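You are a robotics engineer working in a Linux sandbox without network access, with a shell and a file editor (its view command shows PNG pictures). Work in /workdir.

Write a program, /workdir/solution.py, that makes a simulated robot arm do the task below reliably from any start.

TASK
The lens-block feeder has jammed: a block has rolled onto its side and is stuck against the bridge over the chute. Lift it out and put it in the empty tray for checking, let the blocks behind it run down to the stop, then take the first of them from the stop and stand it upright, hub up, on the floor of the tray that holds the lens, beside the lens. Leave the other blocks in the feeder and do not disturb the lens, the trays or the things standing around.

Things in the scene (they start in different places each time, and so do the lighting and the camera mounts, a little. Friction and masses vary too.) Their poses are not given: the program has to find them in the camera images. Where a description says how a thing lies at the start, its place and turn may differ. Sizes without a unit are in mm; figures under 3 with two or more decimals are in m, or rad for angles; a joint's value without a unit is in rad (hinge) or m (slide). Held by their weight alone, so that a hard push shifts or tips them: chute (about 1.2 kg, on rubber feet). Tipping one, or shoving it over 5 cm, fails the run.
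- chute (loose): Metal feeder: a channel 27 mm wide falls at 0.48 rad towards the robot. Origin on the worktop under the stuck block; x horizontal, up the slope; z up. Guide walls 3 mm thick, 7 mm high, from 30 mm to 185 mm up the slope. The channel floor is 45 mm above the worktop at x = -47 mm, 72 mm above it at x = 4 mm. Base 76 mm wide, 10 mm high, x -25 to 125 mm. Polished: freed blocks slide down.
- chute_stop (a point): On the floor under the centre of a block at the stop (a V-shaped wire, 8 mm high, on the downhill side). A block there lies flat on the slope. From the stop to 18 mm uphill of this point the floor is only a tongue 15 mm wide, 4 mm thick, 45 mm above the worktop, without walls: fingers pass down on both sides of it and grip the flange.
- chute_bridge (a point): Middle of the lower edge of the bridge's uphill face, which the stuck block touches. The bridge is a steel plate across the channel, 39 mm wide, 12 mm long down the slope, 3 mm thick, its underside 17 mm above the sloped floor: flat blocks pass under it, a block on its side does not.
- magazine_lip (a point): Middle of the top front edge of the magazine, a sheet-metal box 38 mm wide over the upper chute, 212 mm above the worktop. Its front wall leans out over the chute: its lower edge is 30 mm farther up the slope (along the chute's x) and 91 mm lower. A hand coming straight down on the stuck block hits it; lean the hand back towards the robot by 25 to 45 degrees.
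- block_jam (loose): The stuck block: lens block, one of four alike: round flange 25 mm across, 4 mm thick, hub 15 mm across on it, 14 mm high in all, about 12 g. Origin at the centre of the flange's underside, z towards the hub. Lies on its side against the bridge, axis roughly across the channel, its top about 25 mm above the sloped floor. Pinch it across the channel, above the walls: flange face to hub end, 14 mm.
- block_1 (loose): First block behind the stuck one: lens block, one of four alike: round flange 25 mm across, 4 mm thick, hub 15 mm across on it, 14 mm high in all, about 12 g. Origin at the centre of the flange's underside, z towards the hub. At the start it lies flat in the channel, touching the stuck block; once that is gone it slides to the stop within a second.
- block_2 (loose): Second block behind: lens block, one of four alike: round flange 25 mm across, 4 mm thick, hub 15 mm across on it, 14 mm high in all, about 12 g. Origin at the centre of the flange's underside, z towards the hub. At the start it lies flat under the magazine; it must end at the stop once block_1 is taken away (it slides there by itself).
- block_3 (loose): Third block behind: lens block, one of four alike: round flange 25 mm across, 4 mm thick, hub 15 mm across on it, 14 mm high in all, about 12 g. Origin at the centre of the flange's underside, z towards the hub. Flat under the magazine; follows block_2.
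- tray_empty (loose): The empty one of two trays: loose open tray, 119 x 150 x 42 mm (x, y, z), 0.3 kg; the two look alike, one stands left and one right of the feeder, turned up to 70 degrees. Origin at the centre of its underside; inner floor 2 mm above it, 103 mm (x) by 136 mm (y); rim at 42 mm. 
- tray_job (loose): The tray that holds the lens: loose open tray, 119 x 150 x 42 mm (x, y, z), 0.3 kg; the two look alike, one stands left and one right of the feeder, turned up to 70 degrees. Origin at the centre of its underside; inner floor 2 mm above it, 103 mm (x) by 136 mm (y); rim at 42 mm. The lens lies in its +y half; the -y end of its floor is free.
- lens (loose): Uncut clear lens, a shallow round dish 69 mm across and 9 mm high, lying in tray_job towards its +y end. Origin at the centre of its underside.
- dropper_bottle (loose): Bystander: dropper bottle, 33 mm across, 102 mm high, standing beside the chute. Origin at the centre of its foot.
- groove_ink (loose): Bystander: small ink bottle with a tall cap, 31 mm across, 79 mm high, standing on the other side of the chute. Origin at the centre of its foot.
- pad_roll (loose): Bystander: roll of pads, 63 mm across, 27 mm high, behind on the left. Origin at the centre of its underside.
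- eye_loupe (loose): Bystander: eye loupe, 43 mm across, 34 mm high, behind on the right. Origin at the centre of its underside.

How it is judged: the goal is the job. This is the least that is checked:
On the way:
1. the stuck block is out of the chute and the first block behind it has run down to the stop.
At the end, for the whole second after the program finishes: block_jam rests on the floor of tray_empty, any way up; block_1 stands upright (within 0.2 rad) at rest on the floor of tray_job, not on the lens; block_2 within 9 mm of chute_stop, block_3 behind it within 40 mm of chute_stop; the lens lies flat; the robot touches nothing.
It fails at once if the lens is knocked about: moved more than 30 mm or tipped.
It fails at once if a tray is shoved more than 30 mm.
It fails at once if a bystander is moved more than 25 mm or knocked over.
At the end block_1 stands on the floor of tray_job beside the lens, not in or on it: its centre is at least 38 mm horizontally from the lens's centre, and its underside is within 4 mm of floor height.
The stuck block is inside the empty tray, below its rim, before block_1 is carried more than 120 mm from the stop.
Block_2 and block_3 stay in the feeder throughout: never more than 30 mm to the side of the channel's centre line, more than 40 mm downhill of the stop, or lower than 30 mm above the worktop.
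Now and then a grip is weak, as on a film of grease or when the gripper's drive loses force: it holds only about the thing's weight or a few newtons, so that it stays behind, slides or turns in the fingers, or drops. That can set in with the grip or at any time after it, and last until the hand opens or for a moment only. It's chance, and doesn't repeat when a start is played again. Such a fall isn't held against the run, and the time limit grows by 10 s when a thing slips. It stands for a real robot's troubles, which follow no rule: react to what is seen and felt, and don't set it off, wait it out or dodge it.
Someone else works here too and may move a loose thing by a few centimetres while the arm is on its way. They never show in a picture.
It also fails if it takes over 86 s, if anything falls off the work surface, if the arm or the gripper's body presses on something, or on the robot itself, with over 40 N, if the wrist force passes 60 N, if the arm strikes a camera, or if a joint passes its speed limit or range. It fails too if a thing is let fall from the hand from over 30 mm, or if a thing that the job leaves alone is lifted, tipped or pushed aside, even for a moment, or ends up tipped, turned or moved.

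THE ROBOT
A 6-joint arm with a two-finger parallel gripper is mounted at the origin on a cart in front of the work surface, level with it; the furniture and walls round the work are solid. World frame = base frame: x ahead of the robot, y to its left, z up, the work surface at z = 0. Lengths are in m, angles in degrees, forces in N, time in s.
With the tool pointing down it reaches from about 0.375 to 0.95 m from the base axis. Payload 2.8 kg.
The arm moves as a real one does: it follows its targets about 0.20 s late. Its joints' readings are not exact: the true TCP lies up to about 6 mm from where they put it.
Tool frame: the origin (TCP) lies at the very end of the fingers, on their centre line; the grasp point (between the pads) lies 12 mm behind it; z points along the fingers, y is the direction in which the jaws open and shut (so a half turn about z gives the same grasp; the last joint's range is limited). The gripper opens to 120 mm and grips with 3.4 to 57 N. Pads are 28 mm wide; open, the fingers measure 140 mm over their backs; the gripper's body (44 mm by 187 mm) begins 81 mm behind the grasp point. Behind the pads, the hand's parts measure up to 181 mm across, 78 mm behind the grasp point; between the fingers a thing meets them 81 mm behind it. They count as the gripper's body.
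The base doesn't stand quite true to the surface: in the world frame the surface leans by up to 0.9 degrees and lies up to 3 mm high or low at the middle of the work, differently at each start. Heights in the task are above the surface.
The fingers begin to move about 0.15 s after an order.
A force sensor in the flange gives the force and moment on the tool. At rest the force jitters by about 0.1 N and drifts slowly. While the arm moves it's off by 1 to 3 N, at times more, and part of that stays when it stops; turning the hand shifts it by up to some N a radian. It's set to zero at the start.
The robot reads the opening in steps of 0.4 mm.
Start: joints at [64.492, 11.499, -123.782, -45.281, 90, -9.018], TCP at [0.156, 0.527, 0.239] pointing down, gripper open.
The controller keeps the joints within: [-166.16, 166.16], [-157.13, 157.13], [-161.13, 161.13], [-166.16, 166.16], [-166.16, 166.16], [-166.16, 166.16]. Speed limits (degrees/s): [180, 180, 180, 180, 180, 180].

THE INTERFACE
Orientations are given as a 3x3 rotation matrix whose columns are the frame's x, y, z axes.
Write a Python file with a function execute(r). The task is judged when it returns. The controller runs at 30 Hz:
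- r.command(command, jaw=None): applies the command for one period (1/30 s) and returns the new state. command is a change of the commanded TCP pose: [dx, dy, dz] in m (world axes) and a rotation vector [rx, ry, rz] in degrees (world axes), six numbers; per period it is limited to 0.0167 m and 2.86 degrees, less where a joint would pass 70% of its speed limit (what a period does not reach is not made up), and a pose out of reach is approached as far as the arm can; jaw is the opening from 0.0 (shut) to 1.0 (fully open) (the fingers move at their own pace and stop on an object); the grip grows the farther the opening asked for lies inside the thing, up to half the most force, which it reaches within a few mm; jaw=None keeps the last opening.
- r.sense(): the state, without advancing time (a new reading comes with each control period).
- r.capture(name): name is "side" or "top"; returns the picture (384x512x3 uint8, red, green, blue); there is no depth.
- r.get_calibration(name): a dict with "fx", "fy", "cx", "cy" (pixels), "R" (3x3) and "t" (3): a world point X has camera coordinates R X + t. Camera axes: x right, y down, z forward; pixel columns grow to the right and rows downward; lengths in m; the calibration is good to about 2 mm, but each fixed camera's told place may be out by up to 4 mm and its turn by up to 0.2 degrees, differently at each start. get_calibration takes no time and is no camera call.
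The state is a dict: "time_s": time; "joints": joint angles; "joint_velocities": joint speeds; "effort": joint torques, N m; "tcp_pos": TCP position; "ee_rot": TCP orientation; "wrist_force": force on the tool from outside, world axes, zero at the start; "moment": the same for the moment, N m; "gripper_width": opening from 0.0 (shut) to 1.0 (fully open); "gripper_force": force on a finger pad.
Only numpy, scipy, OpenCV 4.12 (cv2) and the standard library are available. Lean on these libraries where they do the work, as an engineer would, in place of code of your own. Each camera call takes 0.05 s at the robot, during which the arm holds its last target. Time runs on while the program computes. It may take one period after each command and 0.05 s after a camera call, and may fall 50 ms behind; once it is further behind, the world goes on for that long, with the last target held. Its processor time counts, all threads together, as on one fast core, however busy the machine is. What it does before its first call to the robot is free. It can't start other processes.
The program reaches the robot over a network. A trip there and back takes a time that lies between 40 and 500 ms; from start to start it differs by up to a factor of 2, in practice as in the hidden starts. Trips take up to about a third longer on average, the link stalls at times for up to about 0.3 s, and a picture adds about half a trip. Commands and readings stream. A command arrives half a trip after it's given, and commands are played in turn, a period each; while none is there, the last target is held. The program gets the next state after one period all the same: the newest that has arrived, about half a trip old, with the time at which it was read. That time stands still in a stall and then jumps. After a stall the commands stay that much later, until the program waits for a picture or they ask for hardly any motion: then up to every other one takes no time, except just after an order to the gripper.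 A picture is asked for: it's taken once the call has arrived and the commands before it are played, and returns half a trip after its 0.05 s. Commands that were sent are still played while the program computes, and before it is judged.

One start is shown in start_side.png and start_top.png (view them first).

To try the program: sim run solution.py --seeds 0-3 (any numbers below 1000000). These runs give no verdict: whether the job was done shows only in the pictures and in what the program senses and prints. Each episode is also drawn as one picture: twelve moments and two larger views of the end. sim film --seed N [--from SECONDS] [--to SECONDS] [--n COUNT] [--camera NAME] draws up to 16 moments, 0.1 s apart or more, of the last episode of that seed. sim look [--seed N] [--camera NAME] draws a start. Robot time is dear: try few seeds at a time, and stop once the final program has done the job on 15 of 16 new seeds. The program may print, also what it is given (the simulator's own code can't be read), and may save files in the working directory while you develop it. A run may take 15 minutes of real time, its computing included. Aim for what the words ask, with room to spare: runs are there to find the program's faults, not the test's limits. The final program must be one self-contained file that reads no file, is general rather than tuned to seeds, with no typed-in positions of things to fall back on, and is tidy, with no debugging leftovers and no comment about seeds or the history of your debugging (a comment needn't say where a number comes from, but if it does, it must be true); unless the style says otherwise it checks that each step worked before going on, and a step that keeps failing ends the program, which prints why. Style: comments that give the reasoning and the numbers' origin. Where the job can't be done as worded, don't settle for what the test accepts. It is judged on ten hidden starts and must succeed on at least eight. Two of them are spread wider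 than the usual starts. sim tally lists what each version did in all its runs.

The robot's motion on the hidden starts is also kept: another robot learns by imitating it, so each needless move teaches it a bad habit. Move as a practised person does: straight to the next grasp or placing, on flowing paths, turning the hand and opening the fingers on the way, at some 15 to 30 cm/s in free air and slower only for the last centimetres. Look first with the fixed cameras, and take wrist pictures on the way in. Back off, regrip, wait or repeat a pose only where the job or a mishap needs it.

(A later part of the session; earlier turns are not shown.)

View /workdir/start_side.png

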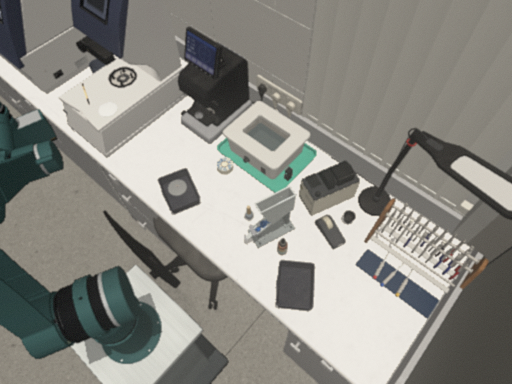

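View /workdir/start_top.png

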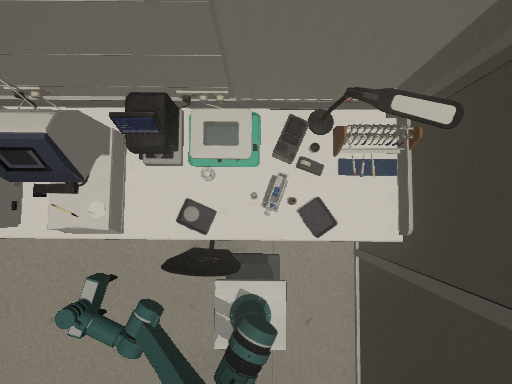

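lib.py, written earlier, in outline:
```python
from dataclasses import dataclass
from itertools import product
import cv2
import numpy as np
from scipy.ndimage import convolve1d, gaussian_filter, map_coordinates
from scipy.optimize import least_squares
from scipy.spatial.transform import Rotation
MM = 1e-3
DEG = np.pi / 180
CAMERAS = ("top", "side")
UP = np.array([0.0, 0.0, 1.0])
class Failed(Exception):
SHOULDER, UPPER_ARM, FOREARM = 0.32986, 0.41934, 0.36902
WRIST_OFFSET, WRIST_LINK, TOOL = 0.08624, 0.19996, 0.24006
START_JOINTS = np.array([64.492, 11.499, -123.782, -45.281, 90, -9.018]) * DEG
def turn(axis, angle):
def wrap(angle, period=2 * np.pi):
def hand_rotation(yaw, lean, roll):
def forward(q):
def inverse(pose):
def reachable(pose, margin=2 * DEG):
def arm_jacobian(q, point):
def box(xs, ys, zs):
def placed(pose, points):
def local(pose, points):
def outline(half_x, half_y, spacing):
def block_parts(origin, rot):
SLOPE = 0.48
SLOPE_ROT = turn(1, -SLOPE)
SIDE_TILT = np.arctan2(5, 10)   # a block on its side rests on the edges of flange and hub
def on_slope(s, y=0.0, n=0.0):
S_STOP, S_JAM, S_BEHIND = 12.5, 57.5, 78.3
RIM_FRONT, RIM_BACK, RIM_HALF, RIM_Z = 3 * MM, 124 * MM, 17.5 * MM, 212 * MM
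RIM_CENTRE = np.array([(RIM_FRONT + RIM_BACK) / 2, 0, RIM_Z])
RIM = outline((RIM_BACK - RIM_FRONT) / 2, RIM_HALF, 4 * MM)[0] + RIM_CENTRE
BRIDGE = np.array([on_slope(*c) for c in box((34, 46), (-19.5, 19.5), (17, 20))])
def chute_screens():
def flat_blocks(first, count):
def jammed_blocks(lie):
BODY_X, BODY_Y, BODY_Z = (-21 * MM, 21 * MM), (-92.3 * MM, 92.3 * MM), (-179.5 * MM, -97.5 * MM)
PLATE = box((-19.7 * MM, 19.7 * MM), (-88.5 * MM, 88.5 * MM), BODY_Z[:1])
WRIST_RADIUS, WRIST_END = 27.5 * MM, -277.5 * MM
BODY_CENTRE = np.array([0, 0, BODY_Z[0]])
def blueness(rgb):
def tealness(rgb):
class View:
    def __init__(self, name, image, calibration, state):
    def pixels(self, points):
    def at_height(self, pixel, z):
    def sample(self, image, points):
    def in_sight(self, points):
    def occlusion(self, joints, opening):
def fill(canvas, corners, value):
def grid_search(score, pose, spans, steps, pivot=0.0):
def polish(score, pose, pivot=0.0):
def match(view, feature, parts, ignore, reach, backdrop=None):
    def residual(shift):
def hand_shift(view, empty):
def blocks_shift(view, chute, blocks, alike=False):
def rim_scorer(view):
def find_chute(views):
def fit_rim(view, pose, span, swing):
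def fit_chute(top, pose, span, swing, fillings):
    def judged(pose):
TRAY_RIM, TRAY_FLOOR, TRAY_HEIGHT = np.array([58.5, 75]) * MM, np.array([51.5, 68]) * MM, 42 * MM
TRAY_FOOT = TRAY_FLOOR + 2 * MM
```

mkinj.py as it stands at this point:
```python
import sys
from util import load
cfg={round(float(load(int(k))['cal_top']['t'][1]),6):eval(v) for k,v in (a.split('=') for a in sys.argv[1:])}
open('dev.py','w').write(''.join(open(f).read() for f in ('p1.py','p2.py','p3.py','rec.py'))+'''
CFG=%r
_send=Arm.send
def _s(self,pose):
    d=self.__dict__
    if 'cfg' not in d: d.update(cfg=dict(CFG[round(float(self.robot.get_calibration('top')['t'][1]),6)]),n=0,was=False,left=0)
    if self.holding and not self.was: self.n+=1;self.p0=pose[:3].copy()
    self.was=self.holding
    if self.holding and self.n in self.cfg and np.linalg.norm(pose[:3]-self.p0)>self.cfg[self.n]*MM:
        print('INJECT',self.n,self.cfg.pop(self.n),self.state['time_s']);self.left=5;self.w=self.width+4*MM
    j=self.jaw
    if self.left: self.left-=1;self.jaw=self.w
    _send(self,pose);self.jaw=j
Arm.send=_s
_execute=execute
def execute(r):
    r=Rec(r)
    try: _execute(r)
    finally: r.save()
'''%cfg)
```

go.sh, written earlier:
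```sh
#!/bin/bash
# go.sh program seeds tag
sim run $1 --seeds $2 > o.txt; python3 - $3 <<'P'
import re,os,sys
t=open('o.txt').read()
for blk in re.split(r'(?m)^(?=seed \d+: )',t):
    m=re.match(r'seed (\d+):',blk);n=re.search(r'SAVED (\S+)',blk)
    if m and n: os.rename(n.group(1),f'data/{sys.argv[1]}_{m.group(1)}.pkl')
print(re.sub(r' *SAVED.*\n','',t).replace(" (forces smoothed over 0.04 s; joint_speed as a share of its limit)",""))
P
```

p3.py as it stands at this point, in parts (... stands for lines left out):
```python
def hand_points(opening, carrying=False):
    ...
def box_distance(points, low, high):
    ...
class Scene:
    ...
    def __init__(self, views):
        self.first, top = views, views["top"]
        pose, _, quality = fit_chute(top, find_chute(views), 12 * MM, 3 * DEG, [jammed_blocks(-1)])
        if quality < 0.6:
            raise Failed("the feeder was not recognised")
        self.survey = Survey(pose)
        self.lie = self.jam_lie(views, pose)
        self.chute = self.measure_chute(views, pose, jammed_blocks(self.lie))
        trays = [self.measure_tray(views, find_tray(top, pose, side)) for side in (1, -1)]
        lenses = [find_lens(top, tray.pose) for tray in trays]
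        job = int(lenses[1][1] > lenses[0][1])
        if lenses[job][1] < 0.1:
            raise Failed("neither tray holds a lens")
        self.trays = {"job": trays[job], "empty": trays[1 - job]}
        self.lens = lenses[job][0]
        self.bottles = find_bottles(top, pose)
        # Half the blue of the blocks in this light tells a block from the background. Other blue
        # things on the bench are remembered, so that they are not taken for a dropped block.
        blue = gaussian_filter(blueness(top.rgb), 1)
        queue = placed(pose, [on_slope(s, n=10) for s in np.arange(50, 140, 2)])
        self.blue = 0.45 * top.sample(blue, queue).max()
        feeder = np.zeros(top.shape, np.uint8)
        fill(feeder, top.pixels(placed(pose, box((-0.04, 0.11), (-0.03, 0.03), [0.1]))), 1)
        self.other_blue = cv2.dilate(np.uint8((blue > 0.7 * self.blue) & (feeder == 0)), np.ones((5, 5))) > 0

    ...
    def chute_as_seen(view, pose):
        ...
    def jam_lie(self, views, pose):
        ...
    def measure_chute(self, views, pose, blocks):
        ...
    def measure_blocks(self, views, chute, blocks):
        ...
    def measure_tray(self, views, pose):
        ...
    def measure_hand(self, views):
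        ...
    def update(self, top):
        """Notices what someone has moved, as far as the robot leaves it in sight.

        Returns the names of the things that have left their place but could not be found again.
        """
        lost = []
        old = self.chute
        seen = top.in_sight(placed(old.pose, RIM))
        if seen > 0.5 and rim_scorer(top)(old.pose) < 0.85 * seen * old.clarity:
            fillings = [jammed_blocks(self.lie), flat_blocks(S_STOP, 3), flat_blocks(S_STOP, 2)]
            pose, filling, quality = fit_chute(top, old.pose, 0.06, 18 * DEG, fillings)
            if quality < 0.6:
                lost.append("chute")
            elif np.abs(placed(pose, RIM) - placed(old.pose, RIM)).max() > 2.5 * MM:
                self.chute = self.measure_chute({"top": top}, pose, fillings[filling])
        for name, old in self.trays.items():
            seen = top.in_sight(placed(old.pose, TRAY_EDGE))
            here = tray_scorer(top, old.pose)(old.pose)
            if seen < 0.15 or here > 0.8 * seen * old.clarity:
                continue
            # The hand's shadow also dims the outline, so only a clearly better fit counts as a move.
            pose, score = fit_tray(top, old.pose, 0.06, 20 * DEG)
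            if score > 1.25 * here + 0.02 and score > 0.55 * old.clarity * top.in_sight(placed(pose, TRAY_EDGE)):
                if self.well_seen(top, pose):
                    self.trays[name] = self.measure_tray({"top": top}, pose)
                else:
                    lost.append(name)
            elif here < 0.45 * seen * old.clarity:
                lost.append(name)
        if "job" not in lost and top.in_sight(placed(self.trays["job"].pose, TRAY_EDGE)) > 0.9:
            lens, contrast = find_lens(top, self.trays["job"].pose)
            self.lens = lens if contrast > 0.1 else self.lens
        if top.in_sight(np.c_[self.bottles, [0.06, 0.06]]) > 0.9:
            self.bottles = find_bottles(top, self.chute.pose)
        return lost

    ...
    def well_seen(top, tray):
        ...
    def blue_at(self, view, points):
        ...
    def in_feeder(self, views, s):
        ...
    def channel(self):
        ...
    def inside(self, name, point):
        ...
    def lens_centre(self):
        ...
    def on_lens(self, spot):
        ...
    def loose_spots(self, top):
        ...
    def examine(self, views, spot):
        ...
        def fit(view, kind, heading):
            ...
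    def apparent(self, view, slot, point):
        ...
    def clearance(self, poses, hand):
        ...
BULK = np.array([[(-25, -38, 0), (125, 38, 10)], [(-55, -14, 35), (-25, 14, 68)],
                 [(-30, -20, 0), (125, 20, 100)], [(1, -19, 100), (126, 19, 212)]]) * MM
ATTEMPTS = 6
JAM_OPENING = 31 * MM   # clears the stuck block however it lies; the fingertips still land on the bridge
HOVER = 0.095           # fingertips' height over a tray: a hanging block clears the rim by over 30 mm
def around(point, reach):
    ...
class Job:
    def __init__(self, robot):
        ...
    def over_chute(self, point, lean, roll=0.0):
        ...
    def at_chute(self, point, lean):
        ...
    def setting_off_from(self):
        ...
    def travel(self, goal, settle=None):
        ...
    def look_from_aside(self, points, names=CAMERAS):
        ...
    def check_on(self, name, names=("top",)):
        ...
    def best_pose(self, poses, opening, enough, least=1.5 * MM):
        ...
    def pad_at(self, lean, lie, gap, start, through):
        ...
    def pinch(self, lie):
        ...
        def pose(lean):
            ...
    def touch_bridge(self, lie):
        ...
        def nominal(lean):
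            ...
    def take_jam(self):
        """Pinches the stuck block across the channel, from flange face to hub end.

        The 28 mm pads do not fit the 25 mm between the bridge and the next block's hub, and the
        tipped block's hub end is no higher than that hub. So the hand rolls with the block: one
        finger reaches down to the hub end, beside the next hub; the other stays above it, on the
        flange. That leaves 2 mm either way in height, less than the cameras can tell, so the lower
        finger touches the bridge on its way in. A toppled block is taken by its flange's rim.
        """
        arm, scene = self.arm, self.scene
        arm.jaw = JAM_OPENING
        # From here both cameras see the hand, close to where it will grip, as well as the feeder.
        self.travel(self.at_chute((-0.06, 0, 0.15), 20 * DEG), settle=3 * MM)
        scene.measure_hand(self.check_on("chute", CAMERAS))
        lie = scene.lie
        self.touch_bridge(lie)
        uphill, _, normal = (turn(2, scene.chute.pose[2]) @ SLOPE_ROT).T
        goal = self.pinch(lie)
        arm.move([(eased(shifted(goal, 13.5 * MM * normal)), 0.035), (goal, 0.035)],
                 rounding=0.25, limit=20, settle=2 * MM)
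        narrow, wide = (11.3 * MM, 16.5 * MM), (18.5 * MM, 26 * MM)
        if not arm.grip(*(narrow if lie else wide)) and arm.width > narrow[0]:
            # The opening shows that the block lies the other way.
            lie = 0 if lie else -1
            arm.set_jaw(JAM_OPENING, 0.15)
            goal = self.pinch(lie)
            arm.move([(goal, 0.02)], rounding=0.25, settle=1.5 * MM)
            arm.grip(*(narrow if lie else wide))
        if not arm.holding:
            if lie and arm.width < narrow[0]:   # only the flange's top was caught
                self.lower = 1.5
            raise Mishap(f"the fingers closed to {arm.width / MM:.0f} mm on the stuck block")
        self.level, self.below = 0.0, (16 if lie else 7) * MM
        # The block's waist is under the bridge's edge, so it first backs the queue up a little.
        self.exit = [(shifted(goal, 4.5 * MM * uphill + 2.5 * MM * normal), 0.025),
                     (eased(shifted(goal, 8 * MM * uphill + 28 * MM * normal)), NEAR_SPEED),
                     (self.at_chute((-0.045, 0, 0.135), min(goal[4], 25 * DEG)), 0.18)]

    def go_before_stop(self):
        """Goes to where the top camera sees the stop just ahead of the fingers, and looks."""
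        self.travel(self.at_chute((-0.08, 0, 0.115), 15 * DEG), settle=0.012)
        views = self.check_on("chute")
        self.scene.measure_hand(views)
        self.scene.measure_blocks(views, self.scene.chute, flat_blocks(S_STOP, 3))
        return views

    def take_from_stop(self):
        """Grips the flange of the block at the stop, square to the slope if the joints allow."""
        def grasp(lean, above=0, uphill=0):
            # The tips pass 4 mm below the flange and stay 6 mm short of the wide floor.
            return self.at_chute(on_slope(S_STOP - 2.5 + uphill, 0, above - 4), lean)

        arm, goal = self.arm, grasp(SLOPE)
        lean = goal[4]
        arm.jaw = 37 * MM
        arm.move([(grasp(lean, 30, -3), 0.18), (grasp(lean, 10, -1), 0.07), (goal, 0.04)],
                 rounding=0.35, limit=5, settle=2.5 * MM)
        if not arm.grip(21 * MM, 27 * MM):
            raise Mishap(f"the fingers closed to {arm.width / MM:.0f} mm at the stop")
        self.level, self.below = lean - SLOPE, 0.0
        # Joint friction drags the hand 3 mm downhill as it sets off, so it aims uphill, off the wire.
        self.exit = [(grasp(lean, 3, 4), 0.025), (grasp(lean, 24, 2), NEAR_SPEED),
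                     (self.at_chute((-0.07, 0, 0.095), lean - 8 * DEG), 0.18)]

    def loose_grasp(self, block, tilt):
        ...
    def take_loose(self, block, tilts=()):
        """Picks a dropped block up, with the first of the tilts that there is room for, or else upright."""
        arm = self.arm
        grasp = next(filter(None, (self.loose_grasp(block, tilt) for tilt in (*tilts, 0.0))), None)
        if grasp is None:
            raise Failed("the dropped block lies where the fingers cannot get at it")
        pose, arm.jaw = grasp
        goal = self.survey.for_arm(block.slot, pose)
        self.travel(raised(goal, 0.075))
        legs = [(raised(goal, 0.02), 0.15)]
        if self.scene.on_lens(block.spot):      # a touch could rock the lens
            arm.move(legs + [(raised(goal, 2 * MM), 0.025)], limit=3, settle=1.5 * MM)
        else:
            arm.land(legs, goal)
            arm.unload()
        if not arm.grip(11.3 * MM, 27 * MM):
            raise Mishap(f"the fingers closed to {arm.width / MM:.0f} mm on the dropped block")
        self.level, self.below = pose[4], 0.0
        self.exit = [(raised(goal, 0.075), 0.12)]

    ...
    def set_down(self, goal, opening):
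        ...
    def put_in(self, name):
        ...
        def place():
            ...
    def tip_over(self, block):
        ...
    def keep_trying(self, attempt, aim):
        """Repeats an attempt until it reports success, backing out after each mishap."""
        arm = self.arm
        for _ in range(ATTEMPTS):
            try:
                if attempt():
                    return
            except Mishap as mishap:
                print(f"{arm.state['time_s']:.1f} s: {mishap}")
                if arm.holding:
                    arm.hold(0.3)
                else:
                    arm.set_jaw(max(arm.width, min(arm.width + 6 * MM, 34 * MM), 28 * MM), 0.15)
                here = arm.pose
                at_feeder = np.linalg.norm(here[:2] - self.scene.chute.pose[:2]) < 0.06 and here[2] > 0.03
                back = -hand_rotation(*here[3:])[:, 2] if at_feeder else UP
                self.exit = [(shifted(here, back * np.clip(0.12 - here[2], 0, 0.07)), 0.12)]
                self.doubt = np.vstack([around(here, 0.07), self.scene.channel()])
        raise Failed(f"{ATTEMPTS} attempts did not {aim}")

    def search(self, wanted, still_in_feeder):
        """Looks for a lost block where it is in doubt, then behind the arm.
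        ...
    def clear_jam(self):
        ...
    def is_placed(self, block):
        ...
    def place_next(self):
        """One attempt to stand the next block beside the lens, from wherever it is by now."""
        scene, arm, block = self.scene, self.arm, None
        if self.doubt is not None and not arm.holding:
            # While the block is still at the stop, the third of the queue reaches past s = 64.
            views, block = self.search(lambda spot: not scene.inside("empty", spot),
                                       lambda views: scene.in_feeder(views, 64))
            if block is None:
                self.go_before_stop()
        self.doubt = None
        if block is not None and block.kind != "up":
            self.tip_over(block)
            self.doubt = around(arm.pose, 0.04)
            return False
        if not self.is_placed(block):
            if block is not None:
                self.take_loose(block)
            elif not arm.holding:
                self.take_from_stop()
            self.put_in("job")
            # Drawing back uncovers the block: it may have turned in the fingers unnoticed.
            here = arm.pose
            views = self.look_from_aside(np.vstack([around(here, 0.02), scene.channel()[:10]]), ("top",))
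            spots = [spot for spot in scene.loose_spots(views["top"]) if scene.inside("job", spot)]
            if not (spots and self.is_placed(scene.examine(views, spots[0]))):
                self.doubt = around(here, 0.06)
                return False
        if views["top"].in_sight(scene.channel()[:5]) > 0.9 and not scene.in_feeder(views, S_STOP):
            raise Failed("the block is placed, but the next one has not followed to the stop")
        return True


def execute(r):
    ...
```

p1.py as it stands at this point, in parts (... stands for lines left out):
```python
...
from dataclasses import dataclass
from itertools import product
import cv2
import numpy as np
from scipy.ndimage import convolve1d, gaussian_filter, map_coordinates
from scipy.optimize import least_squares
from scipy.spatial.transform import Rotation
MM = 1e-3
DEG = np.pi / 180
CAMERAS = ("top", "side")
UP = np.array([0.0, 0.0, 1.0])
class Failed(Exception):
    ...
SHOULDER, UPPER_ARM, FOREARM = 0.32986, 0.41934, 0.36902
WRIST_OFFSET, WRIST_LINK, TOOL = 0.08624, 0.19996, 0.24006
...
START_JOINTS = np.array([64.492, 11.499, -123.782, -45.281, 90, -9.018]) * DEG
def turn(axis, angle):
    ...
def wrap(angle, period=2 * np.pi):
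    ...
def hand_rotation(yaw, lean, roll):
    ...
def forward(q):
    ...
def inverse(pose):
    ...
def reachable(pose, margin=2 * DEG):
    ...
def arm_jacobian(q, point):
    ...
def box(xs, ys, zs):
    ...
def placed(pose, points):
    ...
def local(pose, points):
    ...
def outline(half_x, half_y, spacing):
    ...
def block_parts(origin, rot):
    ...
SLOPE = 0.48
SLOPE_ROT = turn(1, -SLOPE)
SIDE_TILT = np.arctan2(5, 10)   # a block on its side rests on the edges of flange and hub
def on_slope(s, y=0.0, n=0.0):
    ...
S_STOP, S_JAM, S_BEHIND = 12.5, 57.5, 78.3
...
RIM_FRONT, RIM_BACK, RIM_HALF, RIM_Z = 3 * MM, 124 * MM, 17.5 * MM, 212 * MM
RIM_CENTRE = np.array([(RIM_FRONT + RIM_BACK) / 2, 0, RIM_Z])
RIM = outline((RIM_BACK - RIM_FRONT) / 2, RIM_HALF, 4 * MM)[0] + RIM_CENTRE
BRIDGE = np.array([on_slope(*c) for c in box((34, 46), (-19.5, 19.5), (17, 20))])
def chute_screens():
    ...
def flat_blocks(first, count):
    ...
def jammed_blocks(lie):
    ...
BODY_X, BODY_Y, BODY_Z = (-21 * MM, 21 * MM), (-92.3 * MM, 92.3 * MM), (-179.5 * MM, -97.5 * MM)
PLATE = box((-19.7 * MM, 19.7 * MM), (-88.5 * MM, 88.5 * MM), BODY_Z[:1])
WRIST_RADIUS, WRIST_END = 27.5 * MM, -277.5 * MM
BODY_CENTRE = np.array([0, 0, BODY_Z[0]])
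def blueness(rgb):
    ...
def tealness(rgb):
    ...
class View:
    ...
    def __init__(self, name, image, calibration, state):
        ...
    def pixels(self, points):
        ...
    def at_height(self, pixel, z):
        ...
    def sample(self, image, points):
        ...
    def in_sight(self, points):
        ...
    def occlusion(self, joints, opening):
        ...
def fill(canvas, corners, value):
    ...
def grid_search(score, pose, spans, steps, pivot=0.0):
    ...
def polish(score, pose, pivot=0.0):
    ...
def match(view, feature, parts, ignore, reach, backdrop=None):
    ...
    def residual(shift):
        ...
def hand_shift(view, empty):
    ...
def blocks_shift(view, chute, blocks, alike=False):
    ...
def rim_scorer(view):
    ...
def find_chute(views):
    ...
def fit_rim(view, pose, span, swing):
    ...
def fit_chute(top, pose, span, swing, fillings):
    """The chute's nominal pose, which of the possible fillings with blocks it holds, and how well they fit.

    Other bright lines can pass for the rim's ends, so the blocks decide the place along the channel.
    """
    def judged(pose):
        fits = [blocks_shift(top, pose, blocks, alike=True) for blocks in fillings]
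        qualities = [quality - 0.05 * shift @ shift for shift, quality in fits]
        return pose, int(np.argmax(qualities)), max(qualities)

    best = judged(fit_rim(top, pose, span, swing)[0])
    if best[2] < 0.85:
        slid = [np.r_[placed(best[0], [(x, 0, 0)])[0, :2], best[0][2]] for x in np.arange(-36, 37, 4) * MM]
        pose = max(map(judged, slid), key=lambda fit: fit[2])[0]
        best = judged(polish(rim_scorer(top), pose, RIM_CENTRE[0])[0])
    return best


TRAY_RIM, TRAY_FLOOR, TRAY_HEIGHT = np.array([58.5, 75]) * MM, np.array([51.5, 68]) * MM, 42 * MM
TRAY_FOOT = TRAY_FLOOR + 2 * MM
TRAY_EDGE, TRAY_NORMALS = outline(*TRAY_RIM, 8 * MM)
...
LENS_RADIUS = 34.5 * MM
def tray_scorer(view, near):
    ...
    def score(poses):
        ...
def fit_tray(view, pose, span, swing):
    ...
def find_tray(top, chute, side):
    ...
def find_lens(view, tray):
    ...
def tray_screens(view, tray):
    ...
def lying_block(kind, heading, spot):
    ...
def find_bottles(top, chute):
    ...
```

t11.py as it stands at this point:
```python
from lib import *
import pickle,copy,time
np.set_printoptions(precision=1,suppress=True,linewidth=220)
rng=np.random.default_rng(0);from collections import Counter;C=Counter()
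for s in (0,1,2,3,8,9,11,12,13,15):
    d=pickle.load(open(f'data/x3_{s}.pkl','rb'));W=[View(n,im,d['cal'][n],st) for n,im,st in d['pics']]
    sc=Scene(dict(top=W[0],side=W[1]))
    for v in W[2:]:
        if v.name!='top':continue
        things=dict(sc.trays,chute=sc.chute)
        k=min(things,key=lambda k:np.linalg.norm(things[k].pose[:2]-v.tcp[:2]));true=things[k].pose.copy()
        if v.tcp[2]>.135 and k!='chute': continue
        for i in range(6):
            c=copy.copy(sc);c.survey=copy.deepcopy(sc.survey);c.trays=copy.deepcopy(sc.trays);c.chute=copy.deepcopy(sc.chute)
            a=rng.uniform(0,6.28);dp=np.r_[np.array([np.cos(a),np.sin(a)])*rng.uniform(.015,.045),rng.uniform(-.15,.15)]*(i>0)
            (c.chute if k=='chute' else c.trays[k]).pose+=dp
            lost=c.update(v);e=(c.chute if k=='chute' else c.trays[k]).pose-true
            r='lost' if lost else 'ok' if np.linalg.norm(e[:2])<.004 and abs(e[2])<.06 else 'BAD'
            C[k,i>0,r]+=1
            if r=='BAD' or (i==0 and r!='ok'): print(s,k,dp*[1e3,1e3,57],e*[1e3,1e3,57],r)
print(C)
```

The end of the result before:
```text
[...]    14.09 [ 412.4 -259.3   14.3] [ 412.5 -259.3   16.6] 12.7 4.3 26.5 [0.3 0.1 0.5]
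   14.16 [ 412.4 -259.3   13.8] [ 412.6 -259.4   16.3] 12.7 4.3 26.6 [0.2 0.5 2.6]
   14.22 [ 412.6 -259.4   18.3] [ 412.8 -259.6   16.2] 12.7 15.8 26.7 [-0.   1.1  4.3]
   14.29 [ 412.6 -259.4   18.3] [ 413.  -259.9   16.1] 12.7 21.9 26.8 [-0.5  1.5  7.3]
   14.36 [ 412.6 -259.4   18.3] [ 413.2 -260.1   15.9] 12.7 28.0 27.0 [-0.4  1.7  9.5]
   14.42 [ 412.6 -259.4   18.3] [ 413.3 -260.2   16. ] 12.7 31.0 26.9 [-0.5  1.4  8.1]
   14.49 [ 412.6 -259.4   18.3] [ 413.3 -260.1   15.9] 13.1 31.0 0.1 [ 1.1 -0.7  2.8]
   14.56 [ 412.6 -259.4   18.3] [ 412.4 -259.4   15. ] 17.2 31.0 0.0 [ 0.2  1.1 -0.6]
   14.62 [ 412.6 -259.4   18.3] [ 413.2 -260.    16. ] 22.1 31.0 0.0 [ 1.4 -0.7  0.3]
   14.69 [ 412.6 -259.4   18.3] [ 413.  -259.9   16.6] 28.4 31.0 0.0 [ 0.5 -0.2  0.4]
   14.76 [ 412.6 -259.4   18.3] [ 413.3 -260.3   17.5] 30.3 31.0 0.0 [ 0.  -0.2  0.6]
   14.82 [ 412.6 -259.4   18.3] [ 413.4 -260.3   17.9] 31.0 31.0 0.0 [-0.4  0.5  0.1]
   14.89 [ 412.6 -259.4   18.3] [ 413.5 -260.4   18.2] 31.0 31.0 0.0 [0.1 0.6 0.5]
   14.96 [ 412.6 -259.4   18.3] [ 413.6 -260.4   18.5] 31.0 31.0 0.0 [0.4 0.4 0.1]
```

```bash
cd /workdir; python3 - <<'E'
p=open('p3.py').read()
old=p[p.index("        # The block's waist is under the bridge's edge"):p.index("    def go_before_stop")]
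p=p.replace(old,'''        self.exit = self.out_of_channel(goal)

    def out_of_channel(self, pose):
        """Legs that lift a block out. The stuck block's waist is under the bridge's edge, so they
        first back the queue up a little; then they draw back from the magazine."""
        uphill, _, normal = (turn(2, self.scene.chute.pose[2]) @ SLOPE_ROT).T
        return [(shifted(pose, 4.5 * MM * uphill + 2.5 * MM * normal), 0.025),
                (eased(shifted(pose, 8 * MM * uphill + 28 * MM * normal)), NEAR_SPEED),
                (self.at_chute((-0.045, 0, 0.135), min(pose[4], 25 * DEG)), 0.18)]

''')
p=p.replace('''        uphill, _, normal = (turn(2, scene.chute.pose[2]) @ SLOPE_ROT).T
        goal = self.pinch(lie)
''','''        normal = turn(2, scene.chute.pose[2]) @ SLOPE_ROT[:, 2]
        goal = self.pinch(lie)
''')
old=p[p.index("                here = arm.pose\n                at_feeder"):p.index("                self.doubt = np.vstack([around(here, 0.07)")]
p=p.replace(old,'''                here = arm.pose
                s, y, n = (local(self.scene.chute.pose, here[:3]) - on_slope(0)) @ SLOPE_ROT / MM
                at_feeder = -40 < s < 100 and abs(y) < 40 and here[2] > 0.03
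                if at_feeder and arm.holding and n < 22:    # caught on the bridge or the wire
                    self.exit = self.out_of_channel(here)
                else:
                    back = -hand_rotation(*here[3:])[:, 2] if at_feeder else UP
                    self.exit = [(shifted(here, back * np.clip(0.12 - here[2], 0, 0.07)), 0.12)]
''')
p=p.replace('''        """Picks a dropped block up, with the first of the tilts that there is room for, or else upright."""
        arm = self.arm
        grasp = next(filter(None, (self.loose_grasp(block, tilt) for tilt in (*tilts, 0.0))), None)
''','''        """Picks a dropped block up with the first of the tilts that there is room for, or else upright.

        Close to the base only a hand that leans away from it can reach.
        """
        arm = self.arm
        grasp = next(filter(None, (self.loose_grasp(block, tilt) for tilt in (*tilts, 0.0, 12 * DEG, 24 * DEG))), None)
''')
p=p.replace("fit_chute(top, old.pose, 0.06, 18 * DEG, fillings)","fit_chute(top, old.pose, 0.06, 18 * DEG, fillings)")
open('p3.py','w').write(p)
p=open('p1.py').read()
p=p.replace("    if best[2] < 0.85:\n","    if best[2] < 0.85 or len(fillings) > 1:\n")
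open('p1.py','w').write(p)
E
cat p1.py p2.py p3.py > lib.py; time python3 t11.py; python3 -c "
from lib import *
for r in (.31,.32,.33,.34,.35,.36):
  print(r,[reachable(np.r_[r,0,0.005,0,-l*DEG,0],3*DEG) and reachable(np.r_[r,0,0.035,0,-l*DEG,0]) for l in (0,12,24)],[reachable(np.r_[r,0,0.08,0,-l*DEG,0],1.5*DEG) for l in (0,12,24)])"
```

```text
3 empty [ 10.5 -27.7   8.4] [ 16.1 -22.2  -1.6] BAD
3 empty [ 13.4 -22.8  -3. ] [ 13.4 -22.8  -3. ] BAD
12 empty [12.1 17.1 -1.2] [ 6.5 -4.8 -3.5] BAD
12 chute [-30.4 -20.4  -6. ] [-26.3  -4.4   0.4] BAD
12 chute [-7.1 36.2  1.2] [-26.2  -4.8   0.7] BAD
12 chute [ 23.  -16.8  -1.6] [-26.2  -4.4   0.4] BAD
12 chute [-7.6 20.6  2.6] [-26.2  -4.3   0.4] BAD
12 chute [-3.7 40.7 -3.9] [-26.2  -4.3   0.4] BAD
12 job [ 15.9 -12.3  -6. ] [-4.1 -0.8 -2.3] BAD
12 job [12.5 12.   0.6] [ 0.5 -4.4  1.3] BAD
12 job [19.8 33.8 -8.2] [ 0.5 -4.5  1.3] BAD
12 job [-20.6  20.7  -4.8] [ 0.5 -4.4  1.3] BAD
12 job [-13.4  17.1  -3.7] [ 0.5 -4.4  1.3] BAD
13 empty [26.3 23.2 -8.4] [ 1.   5.4 -0.6] BAD
15 empty [-36.1  17.4  -8.3] [-36.1  17.4  -8.3] BAD
Counter({('chute', True, 'ok'): 100, ('empty', True, 'ok'): 44, ('job', True, 'ok'): 30, ('chute', False, 'ok'): 21, ('job', True, 'lost'): 15, ('empty', False, 'ok'): 10, ('job', False, 'ok'): 10, ('empty', True, 'BAD'): 5, ('chute', True, 'BAD'): 5, ('job', True, 'BAD'): 5, ('empty', True, 'lost'): 1})
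0.31 [False, True, True] [False, True, True]
0.32 [False, True, True] [False, True, True]
0.33 [False, True, True] [False, True, True]
0.34 [False, True, True] [False, True, True]
0.35 [False, True, True] [False, True, True]
0.36 [True, True, True] [True, True, True]

real	1m29.101s
user	1m24.834s
sys	0m4.697s
```

```bash
cd /workdir; python3 - <<'E'
p=open('p1.py').read()
p=p.replace("    if best[2] < 0.85 or len(fillings) > 1:\n","    if best[2] < 0.85:\n")
open('p1.py','w').write(p)
p=open('p3.py').read()
p=p.replace('''            fillings = [jammed_blocks(self.lie), flat_blocks(S_STOP, 3), flat_blocks(S_STOP, 2)]
''','''            # The last block gripped may have stayed behind.
            fillings = [jammed_blocks(self.lie), flat_blocks(S_STOP, 3), flat_blocks(S_STOP, 2)]
            fillings = fillings[max(0, self.taken - 1):self.taken + 1]
''')
p=p.replace('''        self.lie = self.jam_lie(views, pose)
        self.chute =''','''        self.lie = self.jam_lie(views, pose)
        self.taken = 0      # how many blocks the hand has gripped in the feeder
        self.chute =''')
p=p.replace('''        self.level, self.below = 0.0, (16 if lie else 7) * MM
''','''        scene.taken, self.level, self.below = 1, 0.0, (16 if lie else 7) * MM
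''')
p=p.replace('''        self.level, self.below = lean - SLOPE, 0.0
''','''        self.scene.taken, self.level, self.below = 2, lean - SLOPE, 0.0
''')
open('p3.py','w').write(p)
t=open('t11.py').read()
t=t.replace("    for v in W[2:]:\n","    for j,v in enumerate(W[2:]):\n        sc.taken=0 if j<2 else 1 if j<4 else 2\n")
open('t11.py','w').write(t)
E
cat p1.py p2.py p3.py > lib.py; python3 t11.py | grep -v -e job.\\[ -e empty.\\[
```

```bash
cd /workdir; python3 mkinj.py '5={2:28}' '9={2:28}' ; grep -o "CFG=.*" dev.py; cat o.txt | grep -e seed -e INJECT; sim tally
```

```text
12 chute [-30.4 -20.4  -6. ] [-26.3  -4.4   0.4] BAD
12 chute [-7.1 36.2  1.2] [-26.2  -4.8   0.7] BAD
12 chute [ 23.  -16.8  -1.6] [-26.2  -4.4   0.4] BAD
12 chute [-7.6 20.6  2.6] [-26.2  -4.3   0.4] BAD
12 chute [-3.7 40.7 -3.9] [-26.2  -4.3   0.4] BAD
Counter({('chute', True, 'ok'): 100, ('empty', True, 'ok'): 44, ('job', True, 'ok'): 30, ('chute', False, 'ok'): 21, ('job', True, 'lost'): 15, ('empty', False, 'ok'): 10, ('job', False, 'ok'): 10, ('empty', True, 'BAD'): 5, ('chute', True, 'BAD'): 5, ('job', True, 'BAD'): 5, ('empty', True, 'lost'): 1})
```

```text
CFG={0.583143: {2: 28}, 0.583655: {2: 28}}
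seed 5: ran (27.71 s, 1.28 s of it while the program computed)
    INJECT 2 28 22.4
seed 6: ran (39.38 s, 1.05 s of it while the program computed)
    INJECT 2 70 21.7083
seed 7: ran (36.03 s, 1.44 s of it while the program computed)
    INJECT 2 170 20.8
seed 9: ran (37.46 s, 0.73 s of it while the program computed)
    INJECT 2 120 21.1417
seed 13: ran (63.57 s, 1.97 s of it while the program computed)
    INJECT 2 220 21.5083
seed 16: ran (37.99 s, 0.78 s of it while the program computed)
    INJECT 2 150 21.8833
seed 5 drawn, picture: /workdir/pics/film_64_5.png
seed 6 drawn, picture: /workdir/pics/film_64_6.png
seed 7 drawn, picture: /workdir/pics/film_64_7.png
seed 9 drawn, picture: /workdir/pics/film_64_9.png
seed 13 drawn, picture: /workdir/pics/film_64_13.png
seed 16 drawn, picture: /workdir/pics/film_64_16.png
version 1, grab.py: 2 runs, on seeds 0-1; peak wrist force 1 N, highest fall 0 mm, largest shift of a thing to be left alone 0 mm
version 2, grab.py: 18 runs, on seeds 2-19; peak wrist force 1 N, highest fall 0 mm, largest shift of a thing to be left alone 0 mm
version 3, ex1.py: 1 runs, on seeds 3; peak wrist force 5 N, highest fall 0 mm, largest shift of a thing to be left alone 0 mm
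version 4, ex2.py: 1 runs, on seeds 3; peak wrist force 21 N, highest fall 0 mm, largest shift of a thing to be left alone 0 mm
version 5, dev.py: 3 runs, on seeds 2-4; peak wrist force 12 N, highest fall 0 mm, largest shift of a thing to be left alone 0 mm
version 6, dev.py: 6 runs, on seeds 2-7; peak wrist force 13 N, highest fall 52 mm, largest shift of a thing to be left alone 1 mm
version 7, dev.py: 4 runs, on seeds 3-6; peak wrist force 10 N, highest fall 3 mm, largest shift of a thing to be left alone 0 mm
version 8, dev.py: 4 runs, on seeds 0-3; peak wrist force 13 N, highest fall 3 mm, largest shift of a thing to be left alone 3 mm
version 9, dev.py: 8 runs, on seeds 8-15; peak wrist force 29 N, highest fall 29 mm, largest shift of a thing to be left alone 3 mm
version 10, dev.py: 3 runs, on seeds 10,14-15; peak wrist force 15 N, highest fall 3 mm, largest shift of a thing to be left alone 4 mm
version 11, dev.py: 8 runs, on seeds 0-7; peak wrist force 35 N, highest fall 108 mm, largest shift of a thing to be left alone 13 mm
version 12, dev.py: 6 runs, on seeds 5-7,9,13,16; peak wrist force 54 N, highest fall 75 mm, largest shift of a thing to be left alone 4 mm
The program as it stands hasn't run.
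```

```bash
cd /workdir; cat o.txt | head -20; python3 - <<'E'
from lib import *
import pickle
np.set_printoptions(precision=2,suppress=True,linewidth=220)
d=pickle.load(open(f'data/x3_12.pkl','rb'));W=[View(n,im,d['cal'][n],st) for n,im,st in d['pics']]
sc=Scene(dict(top=W[0],side=W[1]));print(sc.chute.pose,sc.lie)
for j,v in enumerate(W):
    if v.name!='top':continue
    print(j,v.tcp,v.in_sight(placed(sc.chute.pose,RIM)))
    for x in (0,-.026):
        p=np.r_[placed(sc.chute.pose,[(x,0,0)])[0,:2],sc.chute.pose[2]]
        print('  ',x,rim_scorer(v)(p),[blocks_shift(v,p,b,True) for b in (jammed_blocks(-1),flat_blocks(S_STOP,3))])
T=[]
for j in (0,2,5):
    v=W[j];p=v.pixels(np.r_[sc.chute.pose[:2],.1]).astype(int)-35
    T.append(cv2.resize(d['pics'][j][1][p[1]:p[1]+70,p[0]:p[0]+70,::-1],(490,490),interpolation=0))
cv2.imwrite('pics/z.png',cv2.hconcat(T))
E
```

View /workdir/pics/z.png

```text
seed 5: ran (27.71 s, 1.28 s of it while the program computed)
  peaks (forces smoothed over 0.04 s; joint_speed as a share of its limit): {'wrist_N': 18.62, 'joint_speed': 0.48}
  printed:
    touch -1.8 lie -1 lean 34 7.3667
    closed 13.5 26.6 9.2667
    9.4 s: the hand bumped into something
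    10.4 s: the hand bumped into something
    11.1 s: the hand bumped into something
    set down 1.1 12.0 15.7083
    20.6 s: the grip feels weak; gripping again
    closed 22.8 28.5 21.6167
    INJECT 2 28 22.4
    23.3 s: the block slipped
    examine 0.938 0.933
    face [0.54 0.62 0.93 0.95 0.96 1.04 1.09 1.15 1.29 1.31]
    search Block(spot=array([0.341, 0.011, 0.   ]), kind='up', heading=0.0, slot=29)
    Giving up: the dropped block lies where the fingers cannot get at it
    SAVED data/r_9534ebd608.pkl
seed 6: ran (39.38 s, 1.05 s of it while the program computed)
  peaks (forces smoothed over 0.04 s; joint_speed as a share of its limit): {'wrist_N': 20.65, 'joint_speed': 0.47}
[0.51 0.1  0.14] -1
0 [0.16 0.53 0.23] 1.0
   0 0.3960957 [(array([-0.11, -0.13]), np.float64(0.9308164238783514)), (array([ 1.08, -0.05]), np.float64(0.31867283624378884))]
   -0.026 0.31100485 [(array([-0.8 , -6.32]), np.float64(0.9305061142190452)), (array([-0.2 , -0.44]), np.float64(0.043435089809497174))]
2 [0.45 0.09 0.15] 1.0
   0 0.39468712 [(array([-0.12, -0.15]), np.float64(0.9295276890686762)), (array([1.06, 0.37]), np.float64(0.6446509902988101))]
   -0.026 0.30953792 [(array([-0.82, -6.33]), np.float64(0.9311776515671789)), (array([-0.14, -0.38]), np.float64(0.11197498668400285))]
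4 [0.46 0.38 0.1 ] 1.0
   0 0.37129334 [(array([-0.76,  0.41]), np.float64(0.11329878146665329)), (array([-0.07, -0.43]), np.float64(0.8190968843421578))]
   -0.026 0.31338444 [(array([ 2.47, -2.12]), np.float64(0.09773625844040601)), (array([0.26, 1.41]), np.float64(0.17550102024834524))]
5 [0.26 0.39 0.14] 1.0
   0 0.3724105 [(array([-0.75,  0.4 ]), np.float64(0.11417138391275239)), (array([-0.06, -0.42]), np.float64(0.8187401879448815))]
   -0.026 0.31524882 [(array([ 2.49, -2.11]), np.float64(0.09891495136054695)), (array([0.28, 1.4 ]), np.float64(0.17811404897725236))]
7 [0.43 0.08 0.11] 1.0
   0 0.37106216 [(array([-0.76,  0.41]), np.float64(0.11344931679270631)), (array([-0.08, -0.42]), np.float64(0.8250485361860589))]
   -0.026 0.3130359 [(array([ 2.44, -2.14]), np.float64(0.10071201503071514)), (array([0.26, 1.42]), np.float64(0.49690678673951993))]
8 [ 0.47 -0.25  0.09] 1.0
   0 0.36965403 [(array([-1.14,  1.42]), np.float64(0.10217209130282923)), (array([-0.16, -0.35]), np.float64(0.516058184096433))]
   -0.026 0.31030607 [(array([-0.42,  1.43]), np.float64(0.03330536266376549)), (array([0.46, 1.4 ]), np.float64(0.17758045909177578))]
9 [ 0.37 -0.31  0.14] 1.0
   0 0.37094492 [(array([-1.08,  1.48]), np.float64(0.09487979541023972)), (array([-0.18, -0.34]), np.float64(0.513897839408548))]
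   -0.026 0.31228045 [(array([-0.43,  1.44]), np.float64(0.03253888534965488)), (array([0.42, 1.4 ]), np.float64(0.17898809284432915))]
```

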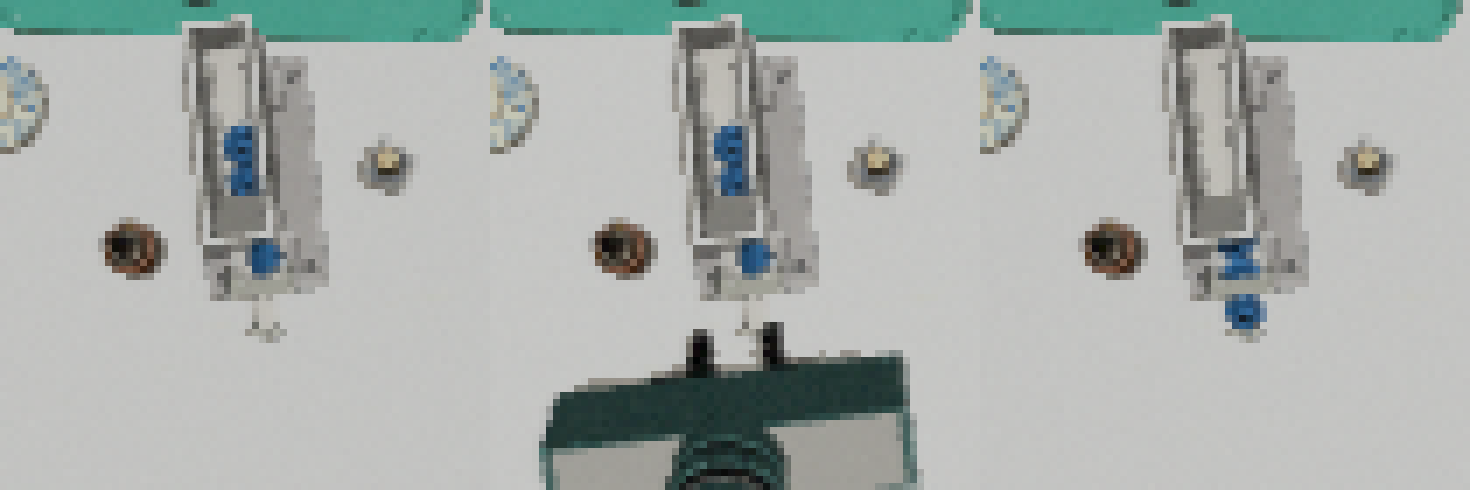

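```bash
cd /workdir; python3 mkinj.py '5={2:28}' '9={2:120}' '13={2:220}'; ./go.sh dev.py 5,9,13 i3; sim tally | tail -2
```

```text
seed 5: ran (39.86 s, 0.77 s of it while the program computed)
  peaks: {'wrist_N': 16.42, 'joint_speed': 0.49}
  printed:
    touch -1.8 lie -1 lean 34 7.1583
    closed 13.5 26.6 9.0917
    set down -0.1 12.7 13.8667
    closed 22.8 28.5 19.075
    INJECT 2 28 19.8083
    20.7 s: the block slipped
    search None
    examine 0.982 0.978
    face [0.74 0.74 0.89 0.92 0.99 1.01 1.07 1.09 1.25 1.26]
    search Block(spot=array([0.368, 0.055, 0.   ]), kind='up', heading=0.0, slot=27)
    closed 21.3 26.6 29.95
    set down 1.0 21.3 35.1583
    examine 0.982 0.969
    face [0.56 0.57 0.64 0.88 0.88 1.   1.04 1.06 1.16 1.23 1.27]
    Done.
seed 9: ran (79.87 s, 1.43 s of it while the program computed)
  peaks: {'wrist_N': 28.15, 'joint_speed': 0.47}
  printed:
    touch -0.7 lie -1 lean 37 7.3917
    closed 14.6 23.4 9.3583
    set down 0.5 13.1 14.3583
    closed 22.8 28.5 20.0583
    INJECT 2 120 21.625
    22.6 s: the block slipped
    examine 0.956 0.979
    search Block(spot=array([0.516, 0.093, 0.   ]), kind='side', heading=np.float64(2.0943951023931953), slot=27)
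    closed 18.7 24.7 30.3417
    set down 1.2 18.7 35.2417
    examine 0.987 0.978
    face [0.95 0.98 0.98 0.99 1.   1.   1.01 1.01 1.02 1.04]
    search Block(spot=array([ 0.401, -0.012,  0.   ]), kind='down', heading=0.0, slot=29)
    closed 22.8 28.5 44.45
    set down 2.5 22.8 49.15
    examine 0.837 0.922
    search Block(spot=array([ 0.39 , -0.003,  0.   ]), kind='side', heading=np.float64(4.886921905584122), slot=31)
    closed 22.4 28.5 57.925
    set down 2.5 20.9 62.625
    examine 0.975 0.974
    face [0.5  0.88 0.93 1.   1.   1.07 1.07 1.14 1.15]
    search Block(spot=array([0.395, 0.003, 0.   ]), kind='up', heading=0.0, slot=33)
    closed 20.9 26.0 70.6417
    set down 1.5 20.9 75.2417
    examine 0.98 0.957
    face [0.66 0.73 0.78 0.99 1.   1.   1.02 1.06 1.07 1.19]
    Done.
seed 13: stopped at 86.00 s: out of time (86.0 s, 1.28 s of it while the program computed)
  peaks: {'wrist_N': 19.84, 'joint_speed': 0.48}
  printed:
    touch 1.8 lie -1 lean 30 6.775
    closed 12.3 27.4 8.775
    set down -1.8 12.0 14.1583
    closed 22.8 28.5 20.1667
    INJECT 2 220 22.2667
    23.5 s: the block slipped
    examine 0.911 0.965
    search Block(spot=array([0.417, 0.195, 0.   ]), kind='side', heading=np.float64(4.1887902047863905), slot=27)
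    closed 21.3 28.5 32.8083
    set down 2.3 21.3 37.8417
    examine 0.985 0.985
    face [0.96 0.98 0.99 0.99 1.   1.   1.01 1.01 1.03 1.03]
    search Block(spot=array([0.42 , 0.201, 0.   ]), kind='down', heading=0.0, slot=29)
    closed 22.8 28.5 46.8917
    set down 2.3 22.8 51.525
    examine 0.985 0.989
    face [0.97 0.97 0.98 0.98 0.99 0.99 1.01 1.01 1.01 1.02 1.04 1.04]
    search Block(spot=array([0.438, 0.193, 0.   ]), kind='down', heading=0.0, slot=31)
    closed 22.8 28.5 60.5667
    set down 2.4 22.8 65.5333
    examine 0.983 0.987
    face [0.97 1.   1.   1.   1.   1.01 1.03 1.04 1.04]
    search Block(spot=array([0.435, 0.19 , 0.   ]), kind='down', heading=0.0, slot=33)
    closed 23.2 28.5 74.6333
    set down 2.4 23.2 79.2333
    examine 0.837 0.952
    search Block(spot=array([0.424, 0.206, 0.   ]), kind='side', heading=np.float64(5.235987755982989), slot=35)
3 run

version 13, dev.py: 3 runs, on seeds 5,9,13; peak wrist force 28 N, highest fall 65 mm, largest shift of a thing to be left alone 0 mm
The program as it stands hasn't run.
```

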